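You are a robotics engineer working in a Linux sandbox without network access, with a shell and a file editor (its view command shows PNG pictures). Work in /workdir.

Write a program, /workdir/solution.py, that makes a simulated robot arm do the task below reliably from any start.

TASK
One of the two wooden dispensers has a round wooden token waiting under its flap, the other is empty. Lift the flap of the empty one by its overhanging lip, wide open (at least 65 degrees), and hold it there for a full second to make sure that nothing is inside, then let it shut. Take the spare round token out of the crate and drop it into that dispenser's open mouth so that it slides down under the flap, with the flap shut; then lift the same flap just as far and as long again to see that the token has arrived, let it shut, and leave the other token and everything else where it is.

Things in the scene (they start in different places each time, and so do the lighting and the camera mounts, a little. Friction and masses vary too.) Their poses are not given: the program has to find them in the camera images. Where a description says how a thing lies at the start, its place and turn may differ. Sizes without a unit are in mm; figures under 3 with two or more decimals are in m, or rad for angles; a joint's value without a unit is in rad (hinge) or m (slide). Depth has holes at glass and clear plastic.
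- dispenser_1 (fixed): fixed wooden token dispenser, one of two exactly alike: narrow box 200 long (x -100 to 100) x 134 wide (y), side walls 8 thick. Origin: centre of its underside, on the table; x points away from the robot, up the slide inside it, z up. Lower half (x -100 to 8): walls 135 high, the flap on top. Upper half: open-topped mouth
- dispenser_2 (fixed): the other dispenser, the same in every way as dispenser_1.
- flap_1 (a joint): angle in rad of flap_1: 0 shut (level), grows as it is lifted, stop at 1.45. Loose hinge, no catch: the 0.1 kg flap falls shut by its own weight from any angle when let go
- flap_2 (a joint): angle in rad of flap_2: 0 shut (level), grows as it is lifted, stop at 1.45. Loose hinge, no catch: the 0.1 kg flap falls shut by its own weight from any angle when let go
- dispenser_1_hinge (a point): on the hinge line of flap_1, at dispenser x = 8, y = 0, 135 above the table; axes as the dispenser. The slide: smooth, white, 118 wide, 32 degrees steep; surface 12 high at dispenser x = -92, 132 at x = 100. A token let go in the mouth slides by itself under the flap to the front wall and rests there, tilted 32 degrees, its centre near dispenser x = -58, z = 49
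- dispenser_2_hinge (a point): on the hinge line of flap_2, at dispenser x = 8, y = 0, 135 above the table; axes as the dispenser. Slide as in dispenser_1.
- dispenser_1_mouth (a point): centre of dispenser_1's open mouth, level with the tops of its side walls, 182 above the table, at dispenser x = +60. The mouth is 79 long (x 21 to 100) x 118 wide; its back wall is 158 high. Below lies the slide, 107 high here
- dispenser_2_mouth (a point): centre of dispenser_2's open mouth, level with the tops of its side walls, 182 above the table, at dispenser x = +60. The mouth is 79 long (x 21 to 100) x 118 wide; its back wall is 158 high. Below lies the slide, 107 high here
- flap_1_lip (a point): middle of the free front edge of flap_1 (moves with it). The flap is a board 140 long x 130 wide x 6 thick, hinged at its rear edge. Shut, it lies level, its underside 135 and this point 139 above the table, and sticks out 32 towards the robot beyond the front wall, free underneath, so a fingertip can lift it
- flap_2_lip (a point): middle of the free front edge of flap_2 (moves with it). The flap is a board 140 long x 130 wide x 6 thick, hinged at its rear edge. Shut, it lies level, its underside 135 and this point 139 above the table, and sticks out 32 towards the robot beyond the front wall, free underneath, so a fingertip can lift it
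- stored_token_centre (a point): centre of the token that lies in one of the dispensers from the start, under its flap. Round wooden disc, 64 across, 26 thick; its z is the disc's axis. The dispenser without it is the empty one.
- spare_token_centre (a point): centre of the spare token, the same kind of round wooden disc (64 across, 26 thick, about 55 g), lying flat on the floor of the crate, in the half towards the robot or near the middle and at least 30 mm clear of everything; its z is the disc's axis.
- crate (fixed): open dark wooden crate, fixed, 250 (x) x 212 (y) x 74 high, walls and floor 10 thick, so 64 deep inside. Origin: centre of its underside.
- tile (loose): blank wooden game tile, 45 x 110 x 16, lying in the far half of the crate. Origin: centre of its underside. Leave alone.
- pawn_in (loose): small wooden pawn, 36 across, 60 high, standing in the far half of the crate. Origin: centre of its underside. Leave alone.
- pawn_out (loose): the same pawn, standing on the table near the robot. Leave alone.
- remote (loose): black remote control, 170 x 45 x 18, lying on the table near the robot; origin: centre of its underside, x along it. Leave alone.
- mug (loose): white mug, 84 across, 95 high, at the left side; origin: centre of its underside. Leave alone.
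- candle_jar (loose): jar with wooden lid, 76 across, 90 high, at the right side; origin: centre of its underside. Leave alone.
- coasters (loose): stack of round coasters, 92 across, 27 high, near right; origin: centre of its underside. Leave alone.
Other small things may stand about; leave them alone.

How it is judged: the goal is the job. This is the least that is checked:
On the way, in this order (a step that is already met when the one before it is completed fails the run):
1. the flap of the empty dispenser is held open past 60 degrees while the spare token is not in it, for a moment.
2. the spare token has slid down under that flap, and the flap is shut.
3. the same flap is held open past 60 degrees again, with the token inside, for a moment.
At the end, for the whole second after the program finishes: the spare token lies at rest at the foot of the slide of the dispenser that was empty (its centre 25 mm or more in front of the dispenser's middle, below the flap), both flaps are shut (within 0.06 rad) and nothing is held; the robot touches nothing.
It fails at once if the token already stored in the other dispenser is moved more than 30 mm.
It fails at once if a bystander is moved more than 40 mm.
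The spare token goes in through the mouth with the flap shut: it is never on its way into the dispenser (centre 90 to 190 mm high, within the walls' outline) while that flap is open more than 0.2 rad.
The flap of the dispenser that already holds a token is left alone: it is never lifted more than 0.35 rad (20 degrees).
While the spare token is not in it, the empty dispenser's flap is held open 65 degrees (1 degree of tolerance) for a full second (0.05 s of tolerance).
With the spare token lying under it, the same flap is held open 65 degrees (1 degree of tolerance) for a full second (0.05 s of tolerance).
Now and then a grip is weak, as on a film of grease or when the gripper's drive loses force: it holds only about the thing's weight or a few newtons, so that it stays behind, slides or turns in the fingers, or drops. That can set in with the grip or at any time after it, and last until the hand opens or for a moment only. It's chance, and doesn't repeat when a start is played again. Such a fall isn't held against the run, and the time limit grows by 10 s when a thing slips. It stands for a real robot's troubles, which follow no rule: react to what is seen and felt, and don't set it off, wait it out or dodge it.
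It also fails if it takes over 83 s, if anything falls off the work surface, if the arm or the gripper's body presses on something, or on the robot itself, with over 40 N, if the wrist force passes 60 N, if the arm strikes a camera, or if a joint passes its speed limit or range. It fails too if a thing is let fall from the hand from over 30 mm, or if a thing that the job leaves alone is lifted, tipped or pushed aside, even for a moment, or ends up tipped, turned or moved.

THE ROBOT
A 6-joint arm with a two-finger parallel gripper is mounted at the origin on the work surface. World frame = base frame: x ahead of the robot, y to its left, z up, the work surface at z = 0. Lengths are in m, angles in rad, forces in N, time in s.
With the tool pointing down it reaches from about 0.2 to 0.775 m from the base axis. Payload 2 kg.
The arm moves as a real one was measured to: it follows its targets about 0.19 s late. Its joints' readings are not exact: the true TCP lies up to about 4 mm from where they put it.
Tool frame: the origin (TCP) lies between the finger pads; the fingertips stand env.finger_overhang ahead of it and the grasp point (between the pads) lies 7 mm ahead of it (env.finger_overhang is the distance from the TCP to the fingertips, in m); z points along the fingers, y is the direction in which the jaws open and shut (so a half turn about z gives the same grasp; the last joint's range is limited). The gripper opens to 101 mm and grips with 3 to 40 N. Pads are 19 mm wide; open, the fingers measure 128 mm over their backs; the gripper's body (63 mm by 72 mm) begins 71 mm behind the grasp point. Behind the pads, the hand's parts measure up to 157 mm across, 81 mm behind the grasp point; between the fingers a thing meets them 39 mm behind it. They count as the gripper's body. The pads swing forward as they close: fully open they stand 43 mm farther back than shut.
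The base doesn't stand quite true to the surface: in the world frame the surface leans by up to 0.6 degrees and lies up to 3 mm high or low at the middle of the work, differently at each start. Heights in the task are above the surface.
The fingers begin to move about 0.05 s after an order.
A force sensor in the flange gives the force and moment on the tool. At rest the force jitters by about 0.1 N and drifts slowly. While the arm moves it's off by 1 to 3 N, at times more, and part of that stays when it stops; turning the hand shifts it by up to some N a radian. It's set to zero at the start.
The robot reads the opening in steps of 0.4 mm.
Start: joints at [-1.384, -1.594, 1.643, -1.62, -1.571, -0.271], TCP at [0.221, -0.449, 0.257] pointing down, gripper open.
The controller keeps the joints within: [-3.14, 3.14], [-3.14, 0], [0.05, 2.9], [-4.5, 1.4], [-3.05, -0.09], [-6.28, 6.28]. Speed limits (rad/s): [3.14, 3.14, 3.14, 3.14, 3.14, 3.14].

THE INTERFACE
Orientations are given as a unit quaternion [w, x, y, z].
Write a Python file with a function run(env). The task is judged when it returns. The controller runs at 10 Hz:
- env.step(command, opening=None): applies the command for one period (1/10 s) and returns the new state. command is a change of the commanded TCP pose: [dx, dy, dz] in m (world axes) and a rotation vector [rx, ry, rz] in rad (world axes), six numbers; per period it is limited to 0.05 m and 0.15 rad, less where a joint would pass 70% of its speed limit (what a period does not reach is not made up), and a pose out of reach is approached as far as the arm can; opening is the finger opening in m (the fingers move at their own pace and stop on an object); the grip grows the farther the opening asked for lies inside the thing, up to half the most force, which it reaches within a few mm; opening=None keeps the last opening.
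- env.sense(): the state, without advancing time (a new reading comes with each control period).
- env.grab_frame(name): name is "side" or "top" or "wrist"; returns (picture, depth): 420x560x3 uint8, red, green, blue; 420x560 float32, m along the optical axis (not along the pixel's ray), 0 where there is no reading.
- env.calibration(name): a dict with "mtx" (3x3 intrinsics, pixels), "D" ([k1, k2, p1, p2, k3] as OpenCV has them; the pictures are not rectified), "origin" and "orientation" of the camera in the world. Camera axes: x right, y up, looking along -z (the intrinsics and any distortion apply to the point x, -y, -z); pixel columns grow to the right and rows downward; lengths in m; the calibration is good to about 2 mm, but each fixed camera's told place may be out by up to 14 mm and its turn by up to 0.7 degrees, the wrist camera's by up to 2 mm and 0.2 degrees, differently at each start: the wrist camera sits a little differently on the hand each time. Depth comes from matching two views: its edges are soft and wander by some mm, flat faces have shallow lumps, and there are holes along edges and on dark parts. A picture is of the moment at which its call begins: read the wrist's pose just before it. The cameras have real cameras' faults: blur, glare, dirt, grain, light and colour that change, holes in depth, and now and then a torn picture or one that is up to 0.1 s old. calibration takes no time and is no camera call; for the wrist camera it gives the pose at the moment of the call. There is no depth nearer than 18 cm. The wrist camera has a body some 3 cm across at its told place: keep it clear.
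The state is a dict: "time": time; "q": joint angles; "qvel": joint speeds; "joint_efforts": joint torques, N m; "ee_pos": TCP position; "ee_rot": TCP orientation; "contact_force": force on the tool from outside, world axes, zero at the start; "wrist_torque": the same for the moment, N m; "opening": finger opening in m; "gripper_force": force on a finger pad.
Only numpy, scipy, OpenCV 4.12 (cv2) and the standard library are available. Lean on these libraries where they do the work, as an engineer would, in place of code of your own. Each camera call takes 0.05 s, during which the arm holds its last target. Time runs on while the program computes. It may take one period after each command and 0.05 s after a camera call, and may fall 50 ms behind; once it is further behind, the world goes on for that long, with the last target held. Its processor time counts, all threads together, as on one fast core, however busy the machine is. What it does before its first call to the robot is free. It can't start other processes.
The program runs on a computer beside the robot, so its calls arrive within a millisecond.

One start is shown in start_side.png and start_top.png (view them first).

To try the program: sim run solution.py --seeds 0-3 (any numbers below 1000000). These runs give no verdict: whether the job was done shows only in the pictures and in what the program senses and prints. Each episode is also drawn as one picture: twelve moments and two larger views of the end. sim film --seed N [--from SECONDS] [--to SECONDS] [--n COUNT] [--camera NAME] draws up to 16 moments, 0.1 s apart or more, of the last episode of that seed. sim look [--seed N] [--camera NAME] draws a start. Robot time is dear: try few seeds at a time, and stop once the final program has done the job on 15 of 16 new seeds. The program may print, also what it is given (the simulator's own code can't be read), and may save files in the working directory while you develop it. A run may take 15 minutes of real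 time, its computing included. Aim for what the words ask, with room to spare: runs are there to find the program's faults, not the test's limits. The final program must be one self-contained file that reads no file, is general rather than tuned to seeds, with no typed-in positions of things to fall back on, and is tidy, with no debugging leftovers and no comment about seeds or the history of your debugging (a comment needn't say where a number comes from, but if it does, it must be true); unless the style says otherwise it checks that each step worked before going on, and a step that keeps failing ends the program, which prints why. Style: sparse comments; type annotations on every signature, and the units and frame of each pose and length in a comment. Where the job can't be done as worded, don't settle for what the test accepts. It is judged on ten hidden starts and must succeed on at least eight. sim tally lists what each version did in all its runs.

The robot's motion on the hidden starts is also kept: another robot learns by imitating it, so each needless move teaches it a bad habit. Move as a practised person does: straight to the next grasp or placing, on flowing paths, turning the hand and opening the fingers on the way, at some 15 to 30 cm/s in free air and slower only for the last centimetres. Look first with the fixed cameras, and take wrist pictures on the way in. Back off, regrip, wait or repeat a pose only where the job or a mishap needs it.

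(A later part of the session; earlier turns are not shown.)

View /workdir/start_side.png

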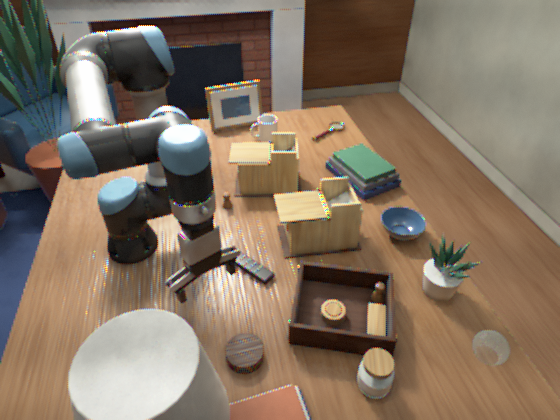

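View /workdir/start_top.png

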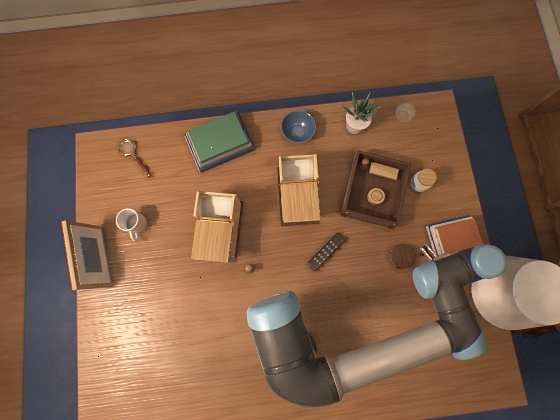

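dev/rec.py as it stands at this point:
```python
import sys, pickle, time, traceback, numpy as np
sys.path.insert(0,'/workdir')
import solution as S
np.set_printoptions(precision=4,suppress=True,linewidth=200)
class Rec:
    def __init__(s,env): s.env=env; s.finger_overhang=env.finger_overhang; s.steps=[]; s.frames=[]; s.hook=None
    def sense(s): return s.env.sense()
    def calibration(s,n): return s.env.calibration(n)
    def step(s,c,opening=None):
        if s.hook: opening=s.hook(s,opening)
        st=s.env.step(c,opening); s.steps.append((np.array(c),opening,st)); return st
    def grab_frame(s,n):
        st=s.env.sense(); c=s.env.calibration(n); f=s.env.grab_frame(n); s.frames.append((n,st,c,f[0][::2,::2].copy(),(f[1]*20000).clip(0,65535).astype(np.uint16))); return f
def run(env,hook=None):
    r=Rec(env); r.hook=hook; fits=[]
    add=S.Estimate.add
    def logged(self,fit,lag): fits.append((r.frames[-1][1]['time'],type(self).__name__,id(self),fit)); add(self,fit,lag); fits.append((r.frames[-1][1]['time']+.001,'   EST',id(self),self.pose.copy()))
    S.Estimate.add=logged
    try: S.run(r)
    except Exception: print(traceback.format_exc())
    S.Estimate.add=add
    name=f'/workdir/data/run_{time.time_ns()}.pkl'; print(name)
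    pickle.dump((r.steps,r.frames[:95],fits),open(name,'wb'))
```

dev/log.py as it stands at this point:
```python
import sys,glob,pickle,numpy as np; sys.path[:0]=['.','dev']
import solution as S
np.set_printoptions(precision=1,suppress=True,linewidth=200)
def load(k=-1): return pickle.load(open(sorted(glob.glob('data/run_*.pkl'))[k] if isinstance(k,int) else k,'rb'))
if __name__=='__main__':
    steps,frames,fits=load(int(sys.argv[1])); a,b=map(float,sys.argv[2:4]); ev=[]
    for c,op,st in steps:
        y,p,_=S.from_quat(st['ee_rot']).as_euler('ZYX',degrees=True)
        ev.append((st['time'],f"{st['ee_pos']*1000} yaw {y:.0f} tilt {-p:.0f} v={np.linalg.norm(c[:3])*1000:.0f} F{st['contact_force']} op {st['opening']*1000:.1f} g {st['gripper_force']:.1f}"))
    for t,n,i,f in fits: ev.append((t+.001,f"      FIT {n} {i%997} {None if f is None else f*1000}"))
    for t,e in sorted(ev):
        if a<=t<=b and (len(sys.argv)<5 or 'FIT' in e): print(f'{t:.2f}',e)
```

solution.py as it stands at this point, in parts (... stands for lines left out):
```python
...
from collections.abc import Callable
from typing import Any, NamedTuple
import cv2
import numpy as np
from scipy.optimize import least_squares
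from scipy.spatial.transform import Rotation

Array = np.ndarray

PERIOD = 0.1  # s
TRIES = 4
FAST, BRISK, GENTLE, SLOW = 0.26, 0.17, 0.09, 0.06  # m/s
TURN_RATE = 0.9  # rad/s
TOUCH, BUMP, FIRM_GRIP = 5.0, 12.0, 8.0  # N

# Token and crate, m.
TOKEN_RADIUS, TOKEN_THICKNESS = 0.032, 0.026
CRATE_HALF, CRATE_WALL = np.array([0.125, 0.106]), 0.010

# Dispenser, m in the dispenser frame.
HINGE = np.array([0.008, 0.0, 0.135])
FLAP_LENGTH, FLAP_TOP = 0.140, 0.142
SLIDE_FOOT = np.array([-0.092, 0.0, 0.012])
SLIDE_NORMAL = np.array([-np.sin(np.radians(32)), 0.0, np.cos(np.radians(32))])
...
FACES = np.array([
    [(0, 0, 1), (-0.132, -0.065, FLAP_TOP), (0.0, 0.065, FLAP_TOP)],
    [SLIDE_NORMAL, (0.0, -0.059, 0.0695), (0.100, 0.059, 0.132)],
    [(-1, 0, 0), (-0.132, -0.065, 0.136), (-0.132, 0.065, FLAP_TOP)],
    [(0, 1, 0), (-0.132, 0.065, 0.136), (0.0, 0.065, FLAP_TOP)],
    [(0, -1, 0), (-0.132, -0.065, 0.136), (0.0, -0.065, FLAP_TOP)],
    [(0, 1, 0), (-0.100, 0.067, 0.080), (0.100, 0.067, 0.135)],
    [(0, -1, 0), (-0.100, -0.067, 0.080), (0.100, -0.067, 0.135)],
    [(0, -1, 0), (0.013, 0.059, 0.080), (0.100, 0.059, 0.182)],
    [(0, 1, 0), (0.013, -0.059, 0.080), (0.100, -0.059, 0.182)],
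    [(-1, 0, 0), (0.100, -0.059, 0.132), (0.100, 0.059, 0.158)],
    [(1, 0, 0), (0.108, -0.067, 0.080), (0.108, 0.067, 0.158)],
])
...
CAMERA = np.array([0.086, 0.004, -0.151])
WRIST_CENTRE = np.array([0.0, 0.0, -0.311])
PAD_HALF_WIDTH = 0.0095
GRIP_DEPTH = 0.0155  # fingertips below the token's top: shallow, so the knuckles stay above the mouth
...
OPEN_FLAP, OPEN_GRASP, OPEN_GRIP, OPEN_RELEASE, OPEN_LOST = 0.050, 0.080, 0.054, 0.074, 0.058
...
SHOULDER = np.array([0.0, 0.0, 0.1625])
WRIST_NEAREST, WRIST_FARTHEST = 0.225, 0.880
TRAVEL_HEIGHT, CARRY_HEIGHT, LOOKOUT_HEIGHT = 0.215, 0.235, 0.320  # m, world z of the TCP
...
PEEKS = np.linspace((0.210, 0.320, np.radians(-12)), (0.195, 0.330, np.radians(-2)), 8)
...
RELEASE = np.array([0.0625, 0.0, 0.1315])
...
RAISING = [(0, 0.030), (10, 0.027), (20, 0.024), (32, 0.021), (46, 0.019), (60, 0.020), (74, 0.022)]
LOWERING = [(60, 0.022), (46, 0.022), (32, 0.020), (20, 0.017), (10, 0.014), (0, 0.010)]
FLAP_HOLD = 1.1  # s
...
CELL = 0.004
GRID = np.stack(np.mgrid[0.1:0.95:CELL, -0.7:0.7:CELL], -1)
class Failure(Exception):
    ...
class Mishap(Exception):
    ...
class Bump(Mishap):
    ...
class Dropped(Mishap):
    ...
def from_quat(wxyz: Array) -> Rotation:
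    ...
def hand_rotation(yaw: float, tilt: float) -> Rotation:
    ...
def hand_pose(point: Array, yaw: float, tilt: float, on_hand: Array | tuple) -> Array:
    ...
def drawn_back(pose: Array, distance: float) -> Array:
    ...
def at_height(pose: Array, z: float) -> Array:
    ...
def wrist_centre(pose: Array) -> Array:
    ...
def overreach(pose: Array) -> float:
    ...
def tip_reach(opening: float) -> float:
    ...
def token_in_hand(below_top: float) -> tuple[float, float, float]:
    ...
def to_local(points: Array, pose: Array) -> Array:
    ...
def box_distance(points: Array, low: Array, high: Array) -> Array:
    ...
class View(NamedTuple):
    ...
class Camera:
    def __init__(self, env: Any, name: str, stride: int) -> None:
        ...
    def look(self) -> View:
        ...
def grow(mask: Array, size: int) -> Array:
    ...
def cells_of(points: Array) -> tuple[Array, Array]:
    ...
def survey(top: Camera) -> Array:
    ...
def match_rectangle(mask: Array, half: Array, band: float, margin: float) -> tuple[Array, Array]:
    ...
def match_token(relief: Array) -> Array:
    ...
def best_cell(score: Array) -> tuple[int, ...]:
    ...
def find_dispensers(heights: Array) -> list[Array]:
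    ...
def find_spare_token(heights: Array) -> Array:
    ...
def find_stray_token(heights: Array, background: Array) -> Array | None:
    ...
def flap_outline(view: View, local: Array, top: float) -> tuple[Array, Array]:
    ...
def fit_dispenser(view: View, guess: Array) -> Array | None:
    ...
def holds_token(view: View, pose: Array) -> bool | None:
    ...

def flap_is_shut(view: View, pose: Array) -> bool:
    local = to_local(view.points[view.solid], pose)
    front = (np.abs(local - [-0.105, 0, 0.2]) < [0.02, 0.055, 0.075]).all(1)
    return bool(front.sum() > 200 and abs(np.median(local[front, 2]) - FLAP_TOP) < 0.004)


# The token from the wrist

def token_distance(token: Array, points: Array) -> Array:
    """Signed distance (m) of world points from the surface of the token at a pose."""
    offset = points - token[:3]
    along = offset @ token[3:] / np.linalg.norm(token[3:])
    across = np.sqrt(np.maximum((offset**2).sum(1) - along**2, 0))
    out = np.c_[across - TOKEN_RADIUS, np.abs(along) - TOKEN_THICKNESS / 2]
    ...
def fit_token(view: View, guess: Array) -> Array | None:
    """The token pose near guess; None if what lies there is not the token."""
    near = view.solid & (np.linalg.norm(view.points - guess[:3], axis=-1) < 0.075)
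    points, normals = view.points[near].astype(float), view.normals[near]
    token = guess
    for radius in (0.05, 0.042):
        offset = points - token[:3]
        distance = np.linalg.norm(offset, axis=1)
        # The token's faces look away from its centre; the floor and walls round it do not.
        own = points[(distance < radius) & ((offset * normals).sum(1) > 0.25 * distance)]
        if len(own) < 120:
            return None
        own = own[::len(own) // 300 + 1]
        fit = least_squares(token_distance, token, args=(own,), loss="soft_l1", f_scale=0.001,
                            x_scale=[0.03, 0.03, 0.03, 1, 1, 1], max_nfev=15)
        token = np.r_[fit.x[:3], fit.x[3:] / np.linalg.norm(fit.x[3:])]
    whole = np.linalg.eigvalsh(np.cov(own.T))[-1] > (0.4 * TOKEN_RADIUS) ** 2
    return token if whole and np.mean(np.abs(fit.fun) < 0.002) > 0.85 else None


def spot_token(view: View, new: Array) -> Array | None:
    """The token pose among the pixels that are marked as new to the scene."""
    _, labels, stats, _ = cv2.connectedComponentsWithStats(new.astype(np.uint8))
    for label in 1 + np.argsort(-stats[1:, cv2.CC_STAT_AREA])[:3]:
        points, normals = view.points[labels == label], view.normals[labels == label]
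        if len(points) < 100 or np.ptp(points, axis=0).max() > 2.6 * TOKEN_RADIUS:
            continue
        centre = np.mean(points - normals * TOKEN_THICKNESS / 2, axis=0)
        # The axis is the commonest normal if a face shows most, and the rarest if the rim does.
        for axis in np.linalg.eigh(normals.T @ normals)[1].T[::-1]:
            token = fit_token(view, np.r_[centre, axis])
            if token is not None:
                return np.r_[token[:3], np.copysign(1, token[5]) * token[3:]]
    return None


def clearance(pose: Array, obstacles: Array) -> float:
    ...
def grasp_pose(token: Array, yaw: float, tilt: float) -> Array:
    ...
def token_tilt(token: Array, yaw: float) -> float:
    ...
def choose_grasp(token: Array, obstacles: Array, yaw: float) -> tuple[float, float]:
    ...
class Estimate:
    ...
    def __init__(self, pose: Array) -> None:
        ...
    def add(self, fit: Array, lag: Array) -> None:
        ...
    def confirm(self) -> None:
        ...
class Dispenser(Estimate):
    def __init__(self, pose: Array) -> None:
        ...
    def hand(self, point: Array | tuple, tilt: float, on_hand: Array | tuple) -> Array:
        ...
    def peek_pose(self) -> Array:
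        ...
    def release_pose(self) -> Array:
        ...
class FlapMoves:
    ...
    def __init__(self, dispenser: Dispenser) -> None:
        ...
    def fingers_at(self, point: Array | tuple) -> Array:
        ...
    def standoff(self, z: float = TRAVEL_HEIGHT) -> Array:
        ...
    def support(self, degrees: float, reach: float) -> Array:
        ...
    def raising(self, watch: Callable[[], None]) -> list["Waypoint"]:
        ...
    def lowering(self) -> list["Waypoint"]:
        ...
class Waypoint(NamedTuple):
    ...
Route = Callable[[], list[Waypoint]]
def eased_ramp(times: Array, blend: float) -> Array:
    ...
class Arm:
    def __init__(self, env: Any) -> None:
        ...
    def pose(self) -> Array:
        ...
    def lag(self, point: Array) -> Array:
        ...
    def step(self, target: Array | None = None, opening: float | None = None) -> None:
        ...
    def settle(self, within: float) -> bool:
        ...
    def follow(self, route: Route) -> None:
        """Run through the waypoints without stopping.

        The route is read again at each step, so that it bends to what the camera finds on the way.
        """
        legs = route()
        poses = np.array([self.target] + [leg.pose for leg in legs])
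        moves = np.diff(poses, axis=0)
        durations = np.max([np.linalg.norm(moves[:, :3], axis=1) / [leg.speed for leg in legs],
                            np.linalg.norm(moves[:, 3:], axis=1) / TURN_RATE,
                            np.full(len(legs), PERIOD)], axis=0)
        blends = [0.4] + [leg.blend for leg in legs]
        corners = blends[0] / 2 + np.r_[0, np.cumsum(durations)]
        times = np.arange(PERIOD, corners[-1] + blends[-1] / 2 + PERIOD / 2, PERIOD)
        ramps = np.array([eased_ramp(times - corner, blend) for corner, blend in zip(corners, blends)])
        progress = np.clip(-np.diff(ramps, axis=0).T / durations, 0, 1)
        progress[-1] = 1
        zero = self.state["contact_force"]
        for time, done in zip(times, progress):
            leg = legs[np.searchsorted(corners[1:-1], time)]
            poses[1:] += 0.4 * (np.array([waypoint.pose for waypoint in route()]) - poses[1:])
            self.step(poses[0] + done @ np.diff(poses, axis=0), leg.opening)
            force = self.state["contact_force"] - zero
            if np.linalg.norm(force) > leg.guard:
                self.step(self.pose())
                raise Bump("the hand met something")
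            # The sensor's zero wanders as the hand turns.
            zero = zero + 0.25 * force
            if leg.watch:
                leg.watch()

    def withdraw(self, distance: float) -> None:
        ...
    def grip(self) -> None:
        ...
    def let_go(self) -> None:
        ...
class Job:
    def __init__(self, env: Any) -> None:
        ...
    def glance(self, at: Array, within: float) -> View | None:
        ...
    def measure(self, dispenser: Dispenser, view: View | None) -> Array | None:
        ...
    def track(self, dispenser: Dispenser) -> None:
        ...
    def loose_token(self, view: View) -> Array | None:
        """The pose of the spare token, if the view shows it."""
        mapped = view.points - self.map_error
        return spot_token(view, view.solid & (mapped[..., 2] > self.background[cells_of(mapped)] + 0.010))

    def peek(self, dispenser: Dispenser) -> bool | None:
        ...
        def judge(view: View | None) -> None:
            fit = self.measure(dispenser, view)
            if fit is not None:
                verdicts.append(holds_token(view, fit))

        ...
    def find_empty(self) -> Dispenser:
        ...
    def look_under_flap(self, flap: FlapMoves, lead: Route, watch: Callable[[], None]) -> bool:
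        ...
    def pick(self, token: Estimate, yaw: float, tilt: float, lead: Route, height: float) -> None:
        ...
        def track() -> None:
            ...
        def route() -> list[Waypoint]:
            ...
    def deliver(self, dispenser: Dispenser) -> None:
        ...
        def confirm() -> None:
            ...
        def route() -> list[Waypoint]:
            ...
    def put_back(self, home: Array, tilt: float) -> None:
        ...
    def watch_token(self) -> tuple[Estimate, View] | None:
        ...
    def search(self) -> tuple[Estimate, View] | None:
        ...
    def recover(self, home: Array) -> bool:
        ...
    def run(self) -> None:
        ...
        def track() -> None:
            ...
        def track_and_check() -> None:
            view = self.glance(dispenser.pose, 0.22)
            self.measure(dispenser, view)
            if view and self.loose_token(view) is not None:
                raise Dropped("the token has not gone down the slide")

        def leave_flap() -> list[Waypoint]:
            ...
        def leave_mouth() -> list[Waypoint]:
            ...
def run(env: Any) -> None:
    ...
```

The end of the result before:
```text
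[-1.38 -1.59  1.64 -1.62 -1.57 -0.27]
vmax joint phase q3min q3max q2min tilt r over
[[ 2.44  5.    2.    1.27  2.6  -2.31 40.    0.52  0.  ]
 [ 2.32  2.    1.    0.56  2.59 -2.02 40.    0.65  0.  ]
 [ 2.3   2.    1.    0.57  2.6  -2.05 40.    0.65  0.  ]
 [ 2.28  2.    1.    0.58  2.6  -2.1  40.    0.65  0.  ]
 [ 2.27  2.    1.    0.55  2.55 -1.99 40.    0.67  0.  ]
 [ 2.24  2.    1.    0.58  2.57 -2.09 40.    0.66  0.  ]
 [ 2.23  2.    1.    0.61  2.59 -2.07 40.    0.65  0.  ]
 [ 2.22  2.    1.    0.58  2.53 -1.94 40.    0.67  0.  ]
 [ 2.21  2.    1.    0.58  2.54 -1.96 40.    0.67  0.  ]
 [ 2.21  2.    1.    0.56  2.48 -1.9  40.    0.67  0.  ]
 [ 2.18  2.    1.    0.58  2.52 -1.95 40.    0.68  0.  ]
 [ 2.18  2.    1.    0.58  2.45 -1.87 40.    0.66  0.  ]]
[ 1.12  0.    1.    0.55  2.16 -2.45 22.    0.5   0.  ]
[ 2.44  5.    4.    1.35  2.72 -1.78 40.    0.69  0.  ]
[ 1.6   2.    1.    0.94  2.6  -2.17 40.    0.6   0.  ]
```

```bash
cd /workdir; python3 - <<'E'
s=open('solution.py').read()
def rep(a,b):
    global s
    assert a in s,a
    s=s.replace(a,b)
rep("TURN_RATE = 0.9  # rad/s\n","WRIST_SPEED, TURN_RATE = 0.36, 0.9  # m/s, rad/s: these keep the joints well below their limits\n")
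rep("""        moves = np.diff(poses, axis=0)
""","""        moves, wrist_moves = np.diff(poses, axis=0), np.diff([wrist_centre(pose) for pose in poses], axis=0)
""")
rep("""                            np.linalg.norm(moves[:, 3:], axis=1) / TURN_RATE,
""","""                            np.linalg.norm(moves[:, 3:], axis=1) / TURN_RATE,
                            np.linalg.norm(wrist_moves, axis=1) / WRIST_SPEED,
""")
open('solution.py','w').write(s)
E
sed -i 's/range(150)/range(400)/' dev/kin.py; python3 dev/kin.py; rm data/run_*; sim run dev/rec.py --seeds 4-7
```

```text
[-1.38 -1.59  1.64 -1.62 -1.57 -0.27]
vmax joint phase q3min q3max q2min tilt r over
[[ 2.07  5.    2.    1.09  2.66 -2.37 38.    0.56  0.  ]
 [ 2.05  5.    2.    1.27  2.6  -2.31 40.    0.52  0.  ]
 [ 1.96  5.    2.    1.21  2.61 -2.45 40.    0.54  0.  ]
 [ 1.96  5.    2.    0.99  2.69 -2.36 40.    0.57  0.  ]
 [ 1.94  5.    2.    1.01  2.64 -2.27 40.    0.58  0.  ]
 [ 1.92  5.    2.    0.9   2.63 -2.39 36.    0.52  0.  ]
 [ 1.88  5.    2.    1.22  2.6  -2.48 40.    0.54  0.  ]
 [ 1.83  2.    1.    0.55  2.58 -2.01 40.    0.66  0.  ]
 [ 1.83  5.    2.    0.97  2.61 -2.22 40.    0.59  0.  ]
 [ 1.82  2.    1.    0.57  2.64 -2.18 40.    0.61  0.  ]
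 [ 1.82  2.    1.    0.55  2.55 -1.99 40.    0.67  0.  ]
 [ 1.82  2.    1.    0.56  2.56 -2.02 40.    0.67  0.  ]]
[ 0.98  0.    1.    0.53  2.16 -2.53 22.    0.5   0.  ]
[ 2.07  5.    4.    1.38  2.73 -1.7  40.    0.69  0.  ]
[ 1.4   2.    1.    0.94  2.59 -2.18 40.    0.59  0.  ]
seed 4: ran (22.34 s, 0.49 s of it while the program computed)
  peaks (forces smoothed over 0.04 s; joint_speed as a share of its limit): {'wrist_N': 6.28, 'joint_speed': 0.34}
  printed:
    Trying again: the token has not gone down the slide.
    Stopped: the token lies where the fingers cannot take it.
    /workdir/data/run_1799215483584314775.pkl
seed 5: stopped at 26.92 s: the force at the wrist passed 60 N (26.92 s, 0.68 s of it while the program computed)
  peaks (forces smoothed over 0.04 s; joint_speed as a share of its limit): {'wrist_N': 61.13, 'joint_speed': 0.38}
  printed:
    Trying again: the token has not gone down the slide.
seed 6: ran (25.12 s, 0.47 s of it while the program computed)
  peaks (forces smoothed over 0.04 s; joint_speed as a share of its limit): {'wrist_N': 7.84, 'joint_speed': 0.34}
  printed:
    Trying again: the token has not gone down the slide.
    Stopped: the token lies where the fingers cannot take it.
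    /workdir/data/run_1799215490250049538.pkl
seed 7: ran (21.64 s, 0.49 s of it while the program computed)
  peaks (forces smoothed over 0.04 s; joint_speed as a share of its limit): {'wrist_N': 5.63, 'joint_speed': 0.45}
  printed:
    Trying again: the token has not gone down the slide.
    Stopped: the token lies where the fingers cannot take it.
    /workdir/data/run_1799215481238620575.pkl
seed 4 drawn, picture: /workdir/pics/film_19_4.png
seed 5 drawn, picture: /workdir/pics/film_19_5.png
seed 6 drawn, picture: /workdir/pics/film_19_6.png
seed 7 drawn, picture: /workdir/pics/film_19_7.png
4 run
```

```bash
cd /workdir; python3 dev/log.py 0 18.3 23; sim film --seed 7 --from 18.8 --to 21 --n 16 --camera wrist
```

View /workdir/pics/film_19_7.png

```text
18.39 [659.3  54.4 164.5] yaw 8 tilt -0 v=16 F[-3.8  1.7 -0.4] op 74.1 g 0.0
18.49 [659.   54.3 176.2] yaw 8 tilt 0 v=14 F[-3.1  2.3 -0.4] op 74.1 g 0.0
18.59 [657.   54.  189.4] yaw 8 tilt 0 v=13 F[-2.7  1.4 -0.7] op 74.1 g 0.0
18.59       FIT Dispenser 347 [597.7  44.8   2.7 150.2]
18.59       FIT    EST 347 [597.6  45.1   2.4 148.5]
18.74 [649.2  52.8 204.7] yaw 8 tilt 2 v=16 F[-2.8  1.6 -0.5] op 74.1 g 0.0
18.84 [640.1  51.3 210.6] yaw 8 tilt 3 v=19 F[-1.2  2.2  1.3] op 74.1 g 0.0
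18.84       FIT Dispenser 347 [596.8  44.9   2.1 148.5]
18.84       FIT    EST 347 [597.3  45.    2.3 148.5]
18.99 [621.8  48.6 215.5] yaw 8 tilt 6 v=0 F[-4.6  1.6 -0.7] op 74.1 g 0.0
19.09 [616.2  47.9 216.4] yaw 8 tilt 7 v=0 F[-3.4  1.4 -0.5] op 74.1 g 0.0
19.19 [614.1  47.6 216.5] yaw 8 tilt 7 v=0 F[-3.4  1.4 -1. ] op 74.1 g 0.0
19.34 [613.2  47.5 216.5] yaw 8 tilt 7 v=0 F[-3.2  2.1 -0.1] op 74.1 g 0.0
19.49 [613.   47.5 216.5] yaw 8 tilt 7 v=0 F[-3.2  1.7 -0.2] op 74.1 g 0.0
19.64 [612.9  47.5 216.5] yaw 8 tilt 7 v=0 F[-3.8  1.8 -0.4] op 74.1 g 0.0
19.79 [612.9  47.5 216.5] yaw 8 tilt 7 v=0 F[-3.4  1.8 -0.4] op 74.1 g 0.0
19.94 [612.9  47.5 216.5] yaw 8 tilt 7 v=0 F[-3.4  1.8 -0.6] op 74.1 g 0.0
20.09 [612.9  47.5 216.5] yaw 8 tilt 7 v=0 F[-3.3  2.1 -0.4] op 74.1 g 0.0
20.24 [612.9  47.5 216.5] yaw 8 tilt 7 v=0 F[-3.3  2.  -0.4] op 74.1 g 0.0
20.24       FIT Estimate 642 [ 668.4  -17.7  176.1 -143.2  989.5   19.9]
20.24       FIT Estimate 642 [ 668.4  -17.7  176.1 -143.2  989.5   19.9]
20.24       FIT    EST 642 [ 668.4  -17.7  176.1 -143.2  989.5   19.9]
20.24       FIT    EST 642 [ 668.4  -17.7  176.1 -143.2  989.5   19.9]
picture: /workdir/pics/part_2_7.png
```

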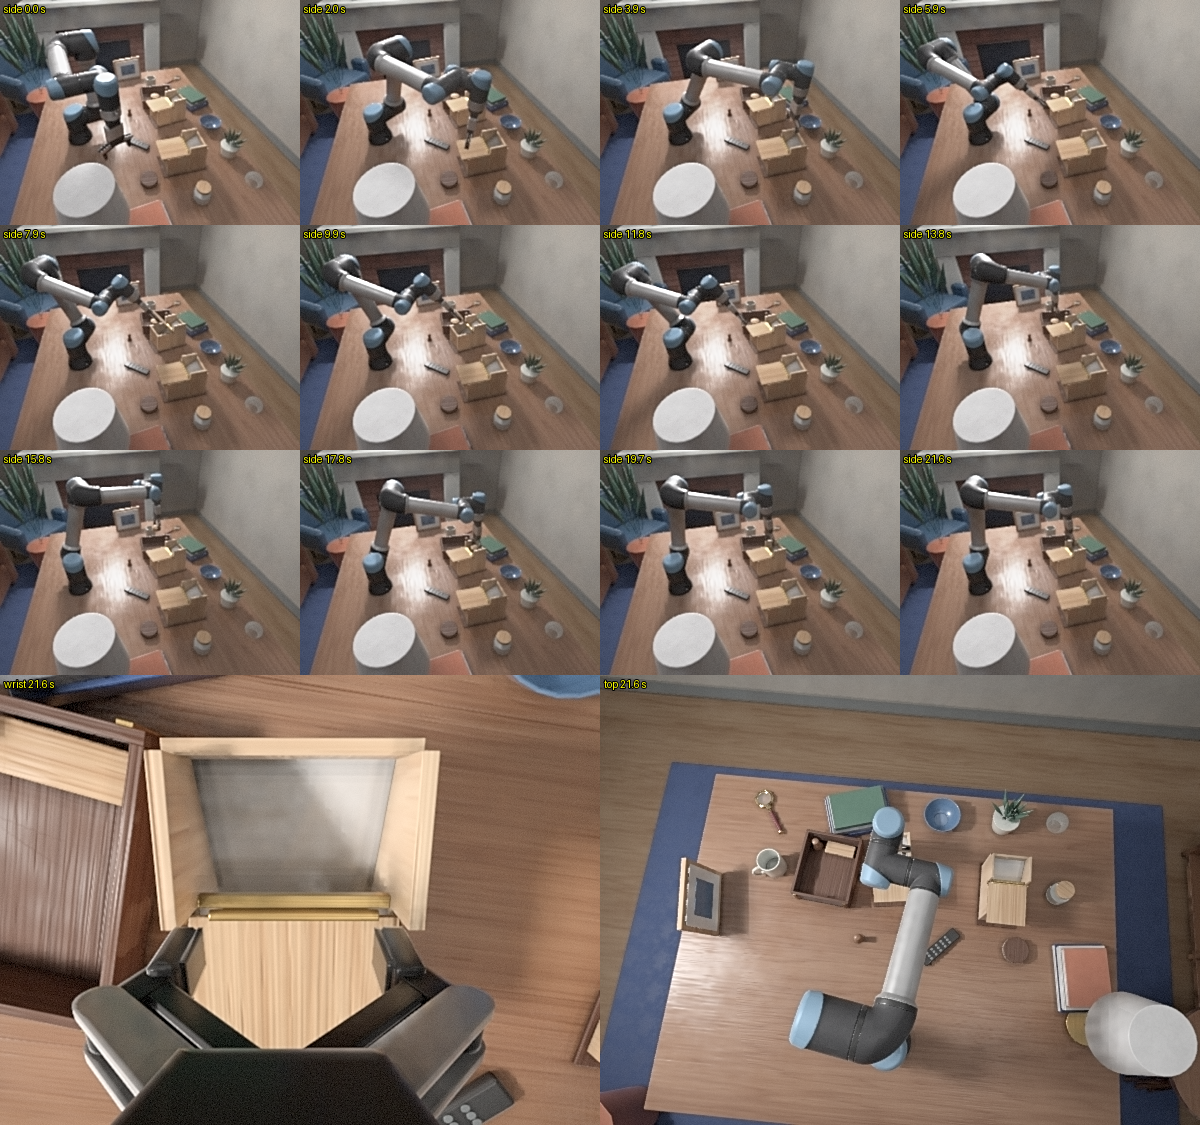

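```bash
cd /workdir; python3 - <<'E'
s=open('solution.py').read()
def rep(a,b):
    global s
    assert a in s,a
    s=s.replace(a,b)
rep("""        own = points[(distance < radius) & ((offset * normals).sum(1) > 0.25 * distance)]
        if len(own) < 120:
            return None
        own = own[::len(own) // 300 + 1]
        fit = least_squares(token_distance, token, args=(own,), loss="soft_l1", f_scale=0.001,
""","""        own = np.flatnonzero((distance < radius) & ((offset * normals).sum(1) > 0.25 * distance))
        if len(own) < 120:
            return None
        own = own[::len(own) // 300 + 1]
        fit = least_squares(token_distance, token, args=(points[own],), loss="soft_l1", f_scale=0.001,
""")
rep("""    whole = np.linalg.eigvalsh(np.cov(own.T))[-1] > (0.4 * TOKEN_RADIUS) ** 2
    return token if whole and np.mean(np.abs(fit.fun) < 0.002) > 0.85 else None
""","""    # A strip of any flat thing fits too, so most of a face or a long arc of the rim must show.
    spread = np.sqrt(np.abs(np.linalg.eigvalsh(np.cov(points[own].T)))) / TOKEN_RADIUS
    on_rim = np.mean(np.abs(normals[own] @ token[3:]) < 0.3)
    whole = spread[1] > 0.4 or (on_rim > 0.5 and spread[2] > 0.45)
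    return token if whole and np.mean(np.abs(fit.fun) < 0.002) > 0.88 else None
""")
rep("""        return spot_token(view, view.solid & (mapped[..., 2] > self.background[cells_of(mapped)] + 0.010))
""","""        new = mapped[..., 2] > self.background[cells_of(mapped)] + 0.010
        return spot_token(view, new & view.solid & (view.normals[..., 2] > 0.5))
""")
open('solution.py','w').write(s)
E
cat > dev/replay.py <<'E'
import sys,time; sys.path[:0]=['.','dev']
from log import *
class Env:
    def __init__(s,frames): s.frames=frames; s.i=0
    def sense(s): return s.frames[0][1]
    def calibration(s,n): return s.frames[s.i][2] if s.frames[s.i][0]==n else next(f[2] for f in s.frames if f[0]==n)
    def grab_frame(s,n): f=s.frames[s.i]; s.i=min(s.i+1,len(s.frames)-1); return f[3],(f[4]/20000).astype(np.float32)
def job(k):
    steps,frames,fits=load(k); e=Env(frames); j=S.Job(e)
    last=[f for f in fits if f[1]=='Dispenser'][-1][3]; d=min(j.dispensers,key=lambda d:np.linalg.norm(d.pose[:2]-last[:2])); j.map_error=(last-d.pose)[:3]; d.pose=last
    return j,e,d,frames
if __name__=='__main__':
  for k in map(int,sys.argv[1:]):
    j,e,d,frames=job(k); print('run',k,'spare',(j.spare+j.map_error)*1000); worst=0
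    for i,f in enumerate(frames):
        if f[0]!='wrist': continue
        e.i=i; v=j.wrist.look(); t=time.process_time(); p=j.loose_token(v); worst=max(worst,time.process_time()-t)
        if p is not None: print(f"  {f[1]['time']:.2f}",p*1000)
    print('  worst',worst)
E
OMP_NUM_THREADS=1 OPENBLAS_NUM_THREADS=1 python3 dev/replay.py 0 1 2
```

```text
run 0 spare [572.8 299.7  25.1]
  6.09 [573.6 301.2  25.3   0.4  12.8 999.9]
  8.34 [ 573.2  300.1   26.1   -5.8    3.8 1000. ]
  8.49 [ 573.9  300.3   26.1   -3.5   -0.2 1000. ]
  8.64 [ 573.6  299.7   26.    -5.    -2.9 1000. ]
  8.79 [572.8 300.3  26.  -10.3  -2.1 999.9]
  12.44 [ 575.7  301.3   27.6   -4.7   -2.9 1000. ]
  12.69 [577.7 309.1  26.4  13.5  -0.6 999.9]
  12.94 [ 577.6  303.1   27.7   -1.5   -3.4 1000. ]
  13.19 [ 575.9  301.7   27.7   -3.9   -3.9 1000. ]
  13.44 [ 575.9  302.3   16.9   -1.8   -3.3 1000. ]
  13.69 [ 575.7  298.7   21.1   -4.9   -6.8 1000. ]
  worst 0.085969819
run 1 spare [ 530.  -221.7   24.2]
  2.93 [ 540.7 -223.8   25.5    7.7   -6.9  999.9]
  3.18 [ 541.8 -224.7   25.4    5.     9.3  999.9]
  4.98 [ 613.2  149.7  151.5 -129.7 -991.5    7.7]
  5.23 [ 608.6  150.7  152.  -135.1 -990.8    6.4]
  5.48 [609.5 150.7 154.3 140.6 990.1   0.9]
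  5.73 [589.3   8.4 158.9 125.9 991.9  15.2]
  13.43 [ 540.7 -225.1   26.7    6.6    5.9 1000. ]
  13.68 [ 544.5 -226.5   26.2   12.9    2.8  999.9]
  13.93 [ 537.7 -228.1   26.     5.8    2.4 1000. ]
  14.18 [ 541.2 -224.    25.7    7.7    1.8 1000. ]
  14.43 [ 539.9 -226.1   25.6    7.1   -0.6 1000. ]
  14.68 [ 540.8 -224.1   25.5    8.1    5.1 1000. ]
  17.48 [ 625.6   20.4  167.2 -137.9 -990.1   25.7]
  worst 0.07928965000000021
run 2 spare [509.7 -42.6  28.2]
  2.12 [ 463.9 -459.6   16.2    9.3    1.1 1000. ]
  2.62 [511.5 -40.7  27.6  -0.2 -17.9 999.8]
  2.87 [511.8 -40.9  27.6  14.4 -22.1 999.7]
  3.12 [511.7 -40.9  27.6  10.7 -22.1 999.7]
  3.17 [512.2 -40.5  27.5  15.3 -22.9 999.6]
  5.32 [ 513.9  -39.7   29.1    5.6    6.3 1000. ]
  5.57 [ 514.9  -32.5   30.7   -1.1    6.1 1000. ]
  5.82 [514.9 -38.2  29.4  11.6   2.  999.9]
  6.07 [515.4 -38.3  29.5   9.7  -3.7 999.9]
  13.17 [ 513.9  -39.2   28.8    3.2    0.7 1000. ]
  13.42 [ 513.8  -39.2   28.5    7.5    0.4 1000. ]
  13.67 [ 513.5  -37.5   28.2    6.     7.6 1000. ]
  13.92 [514.7 -42.1  21.4  22.6   2.7 999.7]
  14.17 [514.8 -37.9  18.1  11.2  -0.6 999.9]
  14.42 [ 513.9  -38.1   27.8    7.7   -0.4 1000. ]
  worst 0.06562169999999945
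```

```bash
cd /workdir; python3 - <<'E'
s=open('solution.py').read()
def rep(a,b):
    global s
    assert a in s,a
    s=s.replace(a,b)
rep("""    # A strip of any flat thing fits too, so most of a face or a long arc of the rim must show.
""","""    # Part of any flat thing fits too: most of a face or of the rim must show, and end where it should.
""")
rep("""    return token if whole and np.mean(np.abs(fit.fun) < 0.002) > 0.88 else None
""","""    along, facing = (points - token[:3]) @ token[3:], normals @ token[3:]
    level = (np.abs(facing) > 0.9) & (np.abs(along * np.sign(facing) - TOKEN_THICKNESS / 2) < 0.003)
    beyond = np.abs(token_distance(token, points[level]) - 0.01) < 0.007
    ends = beyond.sum() <= 0.04 * level.sum()
    return token if whole and ends and np.mean(np.abs(fit.fun) < 0.002) > 0.88 else None
""")
rep("""            if token is not None:
                return np.r_""","""            if token is not None and np.mean(np.abs(token_distance(token, points)) < 0.003) > 0.8:
                return np.r_""")
rep("""# The token from the wrist
""","""def is_obstructed(view: View, pose: Array) -> bool:
    \"\"\"Whether something lies on the flap or in the mouth of the dispenser at pose.\"\"\"
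    local = to_local(view.points[view.solid & (view.normals[..., 2] > 0.5)], pose)
    above = np.where(local[:, 0] < 0.028, local[:, 2] - FLAP_TOP, (local - SLIDE_FOOT) @ SLIDE_NORMAL)
    within = (np.abs(local[:, :2] - [-0.02, 0]) < [0.112, 0.05]).all(1)
    return bool(np.sum(within & (above > 0.016)) > 300)


# The token from the wrist
""")
rep("""            self.measure(dispenser, view)
            if view and self.loose_token(view) is not None:
""","""            fit = self.measure(dispenser, view)
            if fit is not None and is_obstructed(view, fit):
""")
open('solution.py','w').write(s)
s=open('dev/replay.py').read()
s=s.replace("        if p is not None","        g=S.fit_dispenser(v,d.pose)\n        if g is not None and S.is_obstructed(v,g): print('  obstructed',f[1]['time'])\n        if p is not None")
open('dev/replay.py','w').write(s)
E
OMP_NUM_THREADS=1 OPENBLAS_NUM_THREADS=1 python3 dev/replay.py 0 1 2; for k in 0 1 2; do python3 dev/log.py $k 12 15 f; done
```

```text
run 0 spare [572.8 299.7  25.1]
  6.09 [573.6 301.2  25.3   0.4  12.8 999.9]
  8.34 [ 573.2  300.1   26.1   -5.8    3.8 1000. ]
  8.49 [ 573.9  300.3   26.1   -3.5   -0.2 1000. ]
  8.64 [ 573.6  299.7   26.    -5.    -2.9 1000. ]
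  8.79 [572.8 300.3  26.  -10.3  -2.1 999.9]
  12.44 [ 575.7  301.3   27.6   -4.7   -2.9 1000. ]
  12.69 [577.7 309.1  26.4  13.5  -0.6 999.9]
  12.94 [ 577.6  303.1   27.7   -1.5   -3.4 1000. ]
  13.19 [ 575.9  301.7   27.7   -3.9   -3.9 1000. ]
  13.44 [ 575.9  302.3   16.9   -1.8   -3.3 1000. ]
  13.69 [ 575.7  298.7   21.1   -4.9   -6.8 1000. ]
  worst 0.0948999899999996
run 1 spare [ 530.  -221.7   24.2]
  2.93 [ 540.7 -223.8   25.5    7.7   -6.9  999.9]
  3.18 [ 541.8 -224.7   25.4    5.     9.3  999.9]
  13.43 [ 540.7 -225.1   26.7    6.6    5.9 1000. ]
  13.68 [ 544.5 -226.5   26.2   12.9    2.8  999.9]
  13.93 [ 537.7 -228.1   26.     5.8    2.4 1000. ]
  14.18 [ 541.2 -224.    25.7    7.7    1.8 1000. ]
  14.43 [ 539.9 -226.1   25.6    7.1   -0.6 1000. ]
  14.68 [ 540.8 -224.1   25.5    8.1    5.1 1000. ]
  worst 0.08984790000000009
run 2 spare [509.7 -42.6  28.2]
  2.62 [511.5 -40.7  27.6  -0.2 -17.9 999.8]
  2.87 [511.8 -40.9  27.6  14.4 -22.1 999.7]
  3.12 [511.7 -40.9  27.6  10.7 -22.1 999.7]
  3.17 [512.2 -40.5  27.5  15.3 -22.9 999.6]
  5.32 [ 513.9  -39.7   29.1    5.6    6.3 1000. ]
  5.57 [ 514.9  -32.5   30.7   -1.1    6.1 1000. ]
  5.82 [514.9 -38.2  29.4  11.6   2.  999.9]
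  6.07 [515.4 -38.3  29.5   9.7  -3.7 999.9]
  13.17 [ 513.9  -39.2   28.8    3.2    0.7 1000. ]
  13.42 [ 513.8  -39.2   28.5    7.5    0.4 1000. ]
  13.67 [ 513.5  -37.5   28.2    6.     7.6 1000. ]
  13.92 [514.7 -42.1  21.4  22.6   2.7 999.7]
  14.17 [514.8 -37.9  18.1  11.2  -0.6 999.9]
  14.42 [ 513.9  -38.1   27.8    7.7   -0.4 1000. ]
  worst 0.09085881000000029
12.44       FIT Estimate 688 [  575.7   301.3    27.5     4.8     3.  -1000. ]
12.44       FIT    EST 688 [  575.7   301.3    27.5     4.8     3.  -1000. ]
12.69       FIT Estimate 688 [ 574.   307.8   26.4    5.9   -4.6 1000. ]
12.69       FIT    EST 688 [  575.7   301.3    27.5     4.8     3.  -1000. ]
12.94       FIT Estimate 688 [  576.4   304.7    27.6     4.4     5.7 -1000. ]
12.94       FIT    EST 688 [  575.7   301.5    27.5     4.8     3.1 -1000. ]
13.19       FIT Estimate 688 [576.2 299.4  27.7  -1.6 -10.5 999.9]
13.19       FIT    EST 688 [576.1 299.8  27.7  -0.5  -8.2 657. ]
13.44       FIT Estimate 688 [  576.1   301.3    16.9     1.4     5.3 -1000. ]
13.44       FIT    EST 688 [576.1 299.8  27.7  -0.5  -8.2 657. ]
13.69       FIT Estimate 688 [  575.5   299.7    21.1     6.2     7.8 -1000. ]
13.69       FIT    EST 688 [576.1 299.8  27.7  -0.5  -8.2 657. ]
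12.28       FIT Dispenser 22 [ 566.1   84.3    3.1 -144. ]
12.29       FIT    EST 22 [ 566.3   84.4    2.9 -141.6]
13.43       FIT Estimate 694 [ 540.9 -225.4   26.7    8.5    3.9 1000. ]
13.44       FIT    EST 694 [ 540.9 -225.4   26.7    8.5    3.9 1000. ]
13.68       FIT Estimate 694 [ 544.5 -226.7   26.2   15.     3.7  999.9]
13.69       FIT    EST 694 [ 544.4 -226.7   26.2   14.9    3.7  999.9]
13.93       FIT Estimate 694 [ 539.8 -222.1   25.9   -6.5   -8.9 -999.9]
13.94       FIT    EST 694 [ 539.9 -222.2   25.9   -6.1   -8.5 -944.6]
14.18       FIT Estimate 694 [  539.3  -227.6    25.7    -6.5     1.6 -1000. ]
14.19       FIT    EST 694 [ 539.4 -227.5   25.8   -5.7    1.7 -892.2]
14.43       FIT Estimate 694 [  540.8  -224.9    25.5    -9.3    -2.2 -1000. ]
14.44       FIT    EST 694 [ 540.7 -225.    25.8   -5.6   -1.1 -615.8]
14.68       FIT Estimate 694 [ 540.8 -224.1   25.4    8.2    5.1 1000. ]
14.69       FIT    EST 694 [ 540.7 -224.6   25.6    0.3    1.5   74.7]
12.12       FIT Dispenser 879 [551.3 253.2  15.9 -70.8]
12.12       FIT    EST 879 [552.4 252.8   5.4 -72.7]
13.17       FIT Estimate 857 [ 514.1  -39.1   28.8    8.6    1.9 1000. ]
13.17       FIT    EST 857 [ 514.1  -39.1   28.8    8.6    1.9 1000. ]
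13.42       FIT Estimate 857 [516.  -40.6  28.5  13.8   1.3 999.9]
13.42       FIT    EST 857 [515.7 -40.4  28.5  13.    1.4 999.9]
13.67       FIT Estimate 857 [ 514.4  -41.5   28.2    8.     2.3 1000. ]
13.67       FIT    EST 857 [ 514.4  -39.8   28.6    9.4    1.9 1000. ]
13.92       FIT Estimate 857 [ 515.2  -43.5   21.4  -23.1   -0.1 -999.7]
13.92       FIT    EST 857 [ 514.4  -39.8   28.6    9.4    1.9 1000. ]
14.17       FIT Estimate 857 [515.  -37.3  18.1  10.5   1.3 999.9]
14.17       FIT    EST 857 [ 514.4  -39.8   28.6    9.4    1.9 1000. ]
14.42       FIT Estimate 857 [  513.8   -38.6    27.7    -8.4     3.7 -1000. ]
14.42       FIT    EST 857 [ 513.9  -38.8   28.    -4.1    3.2 -517.9]
```

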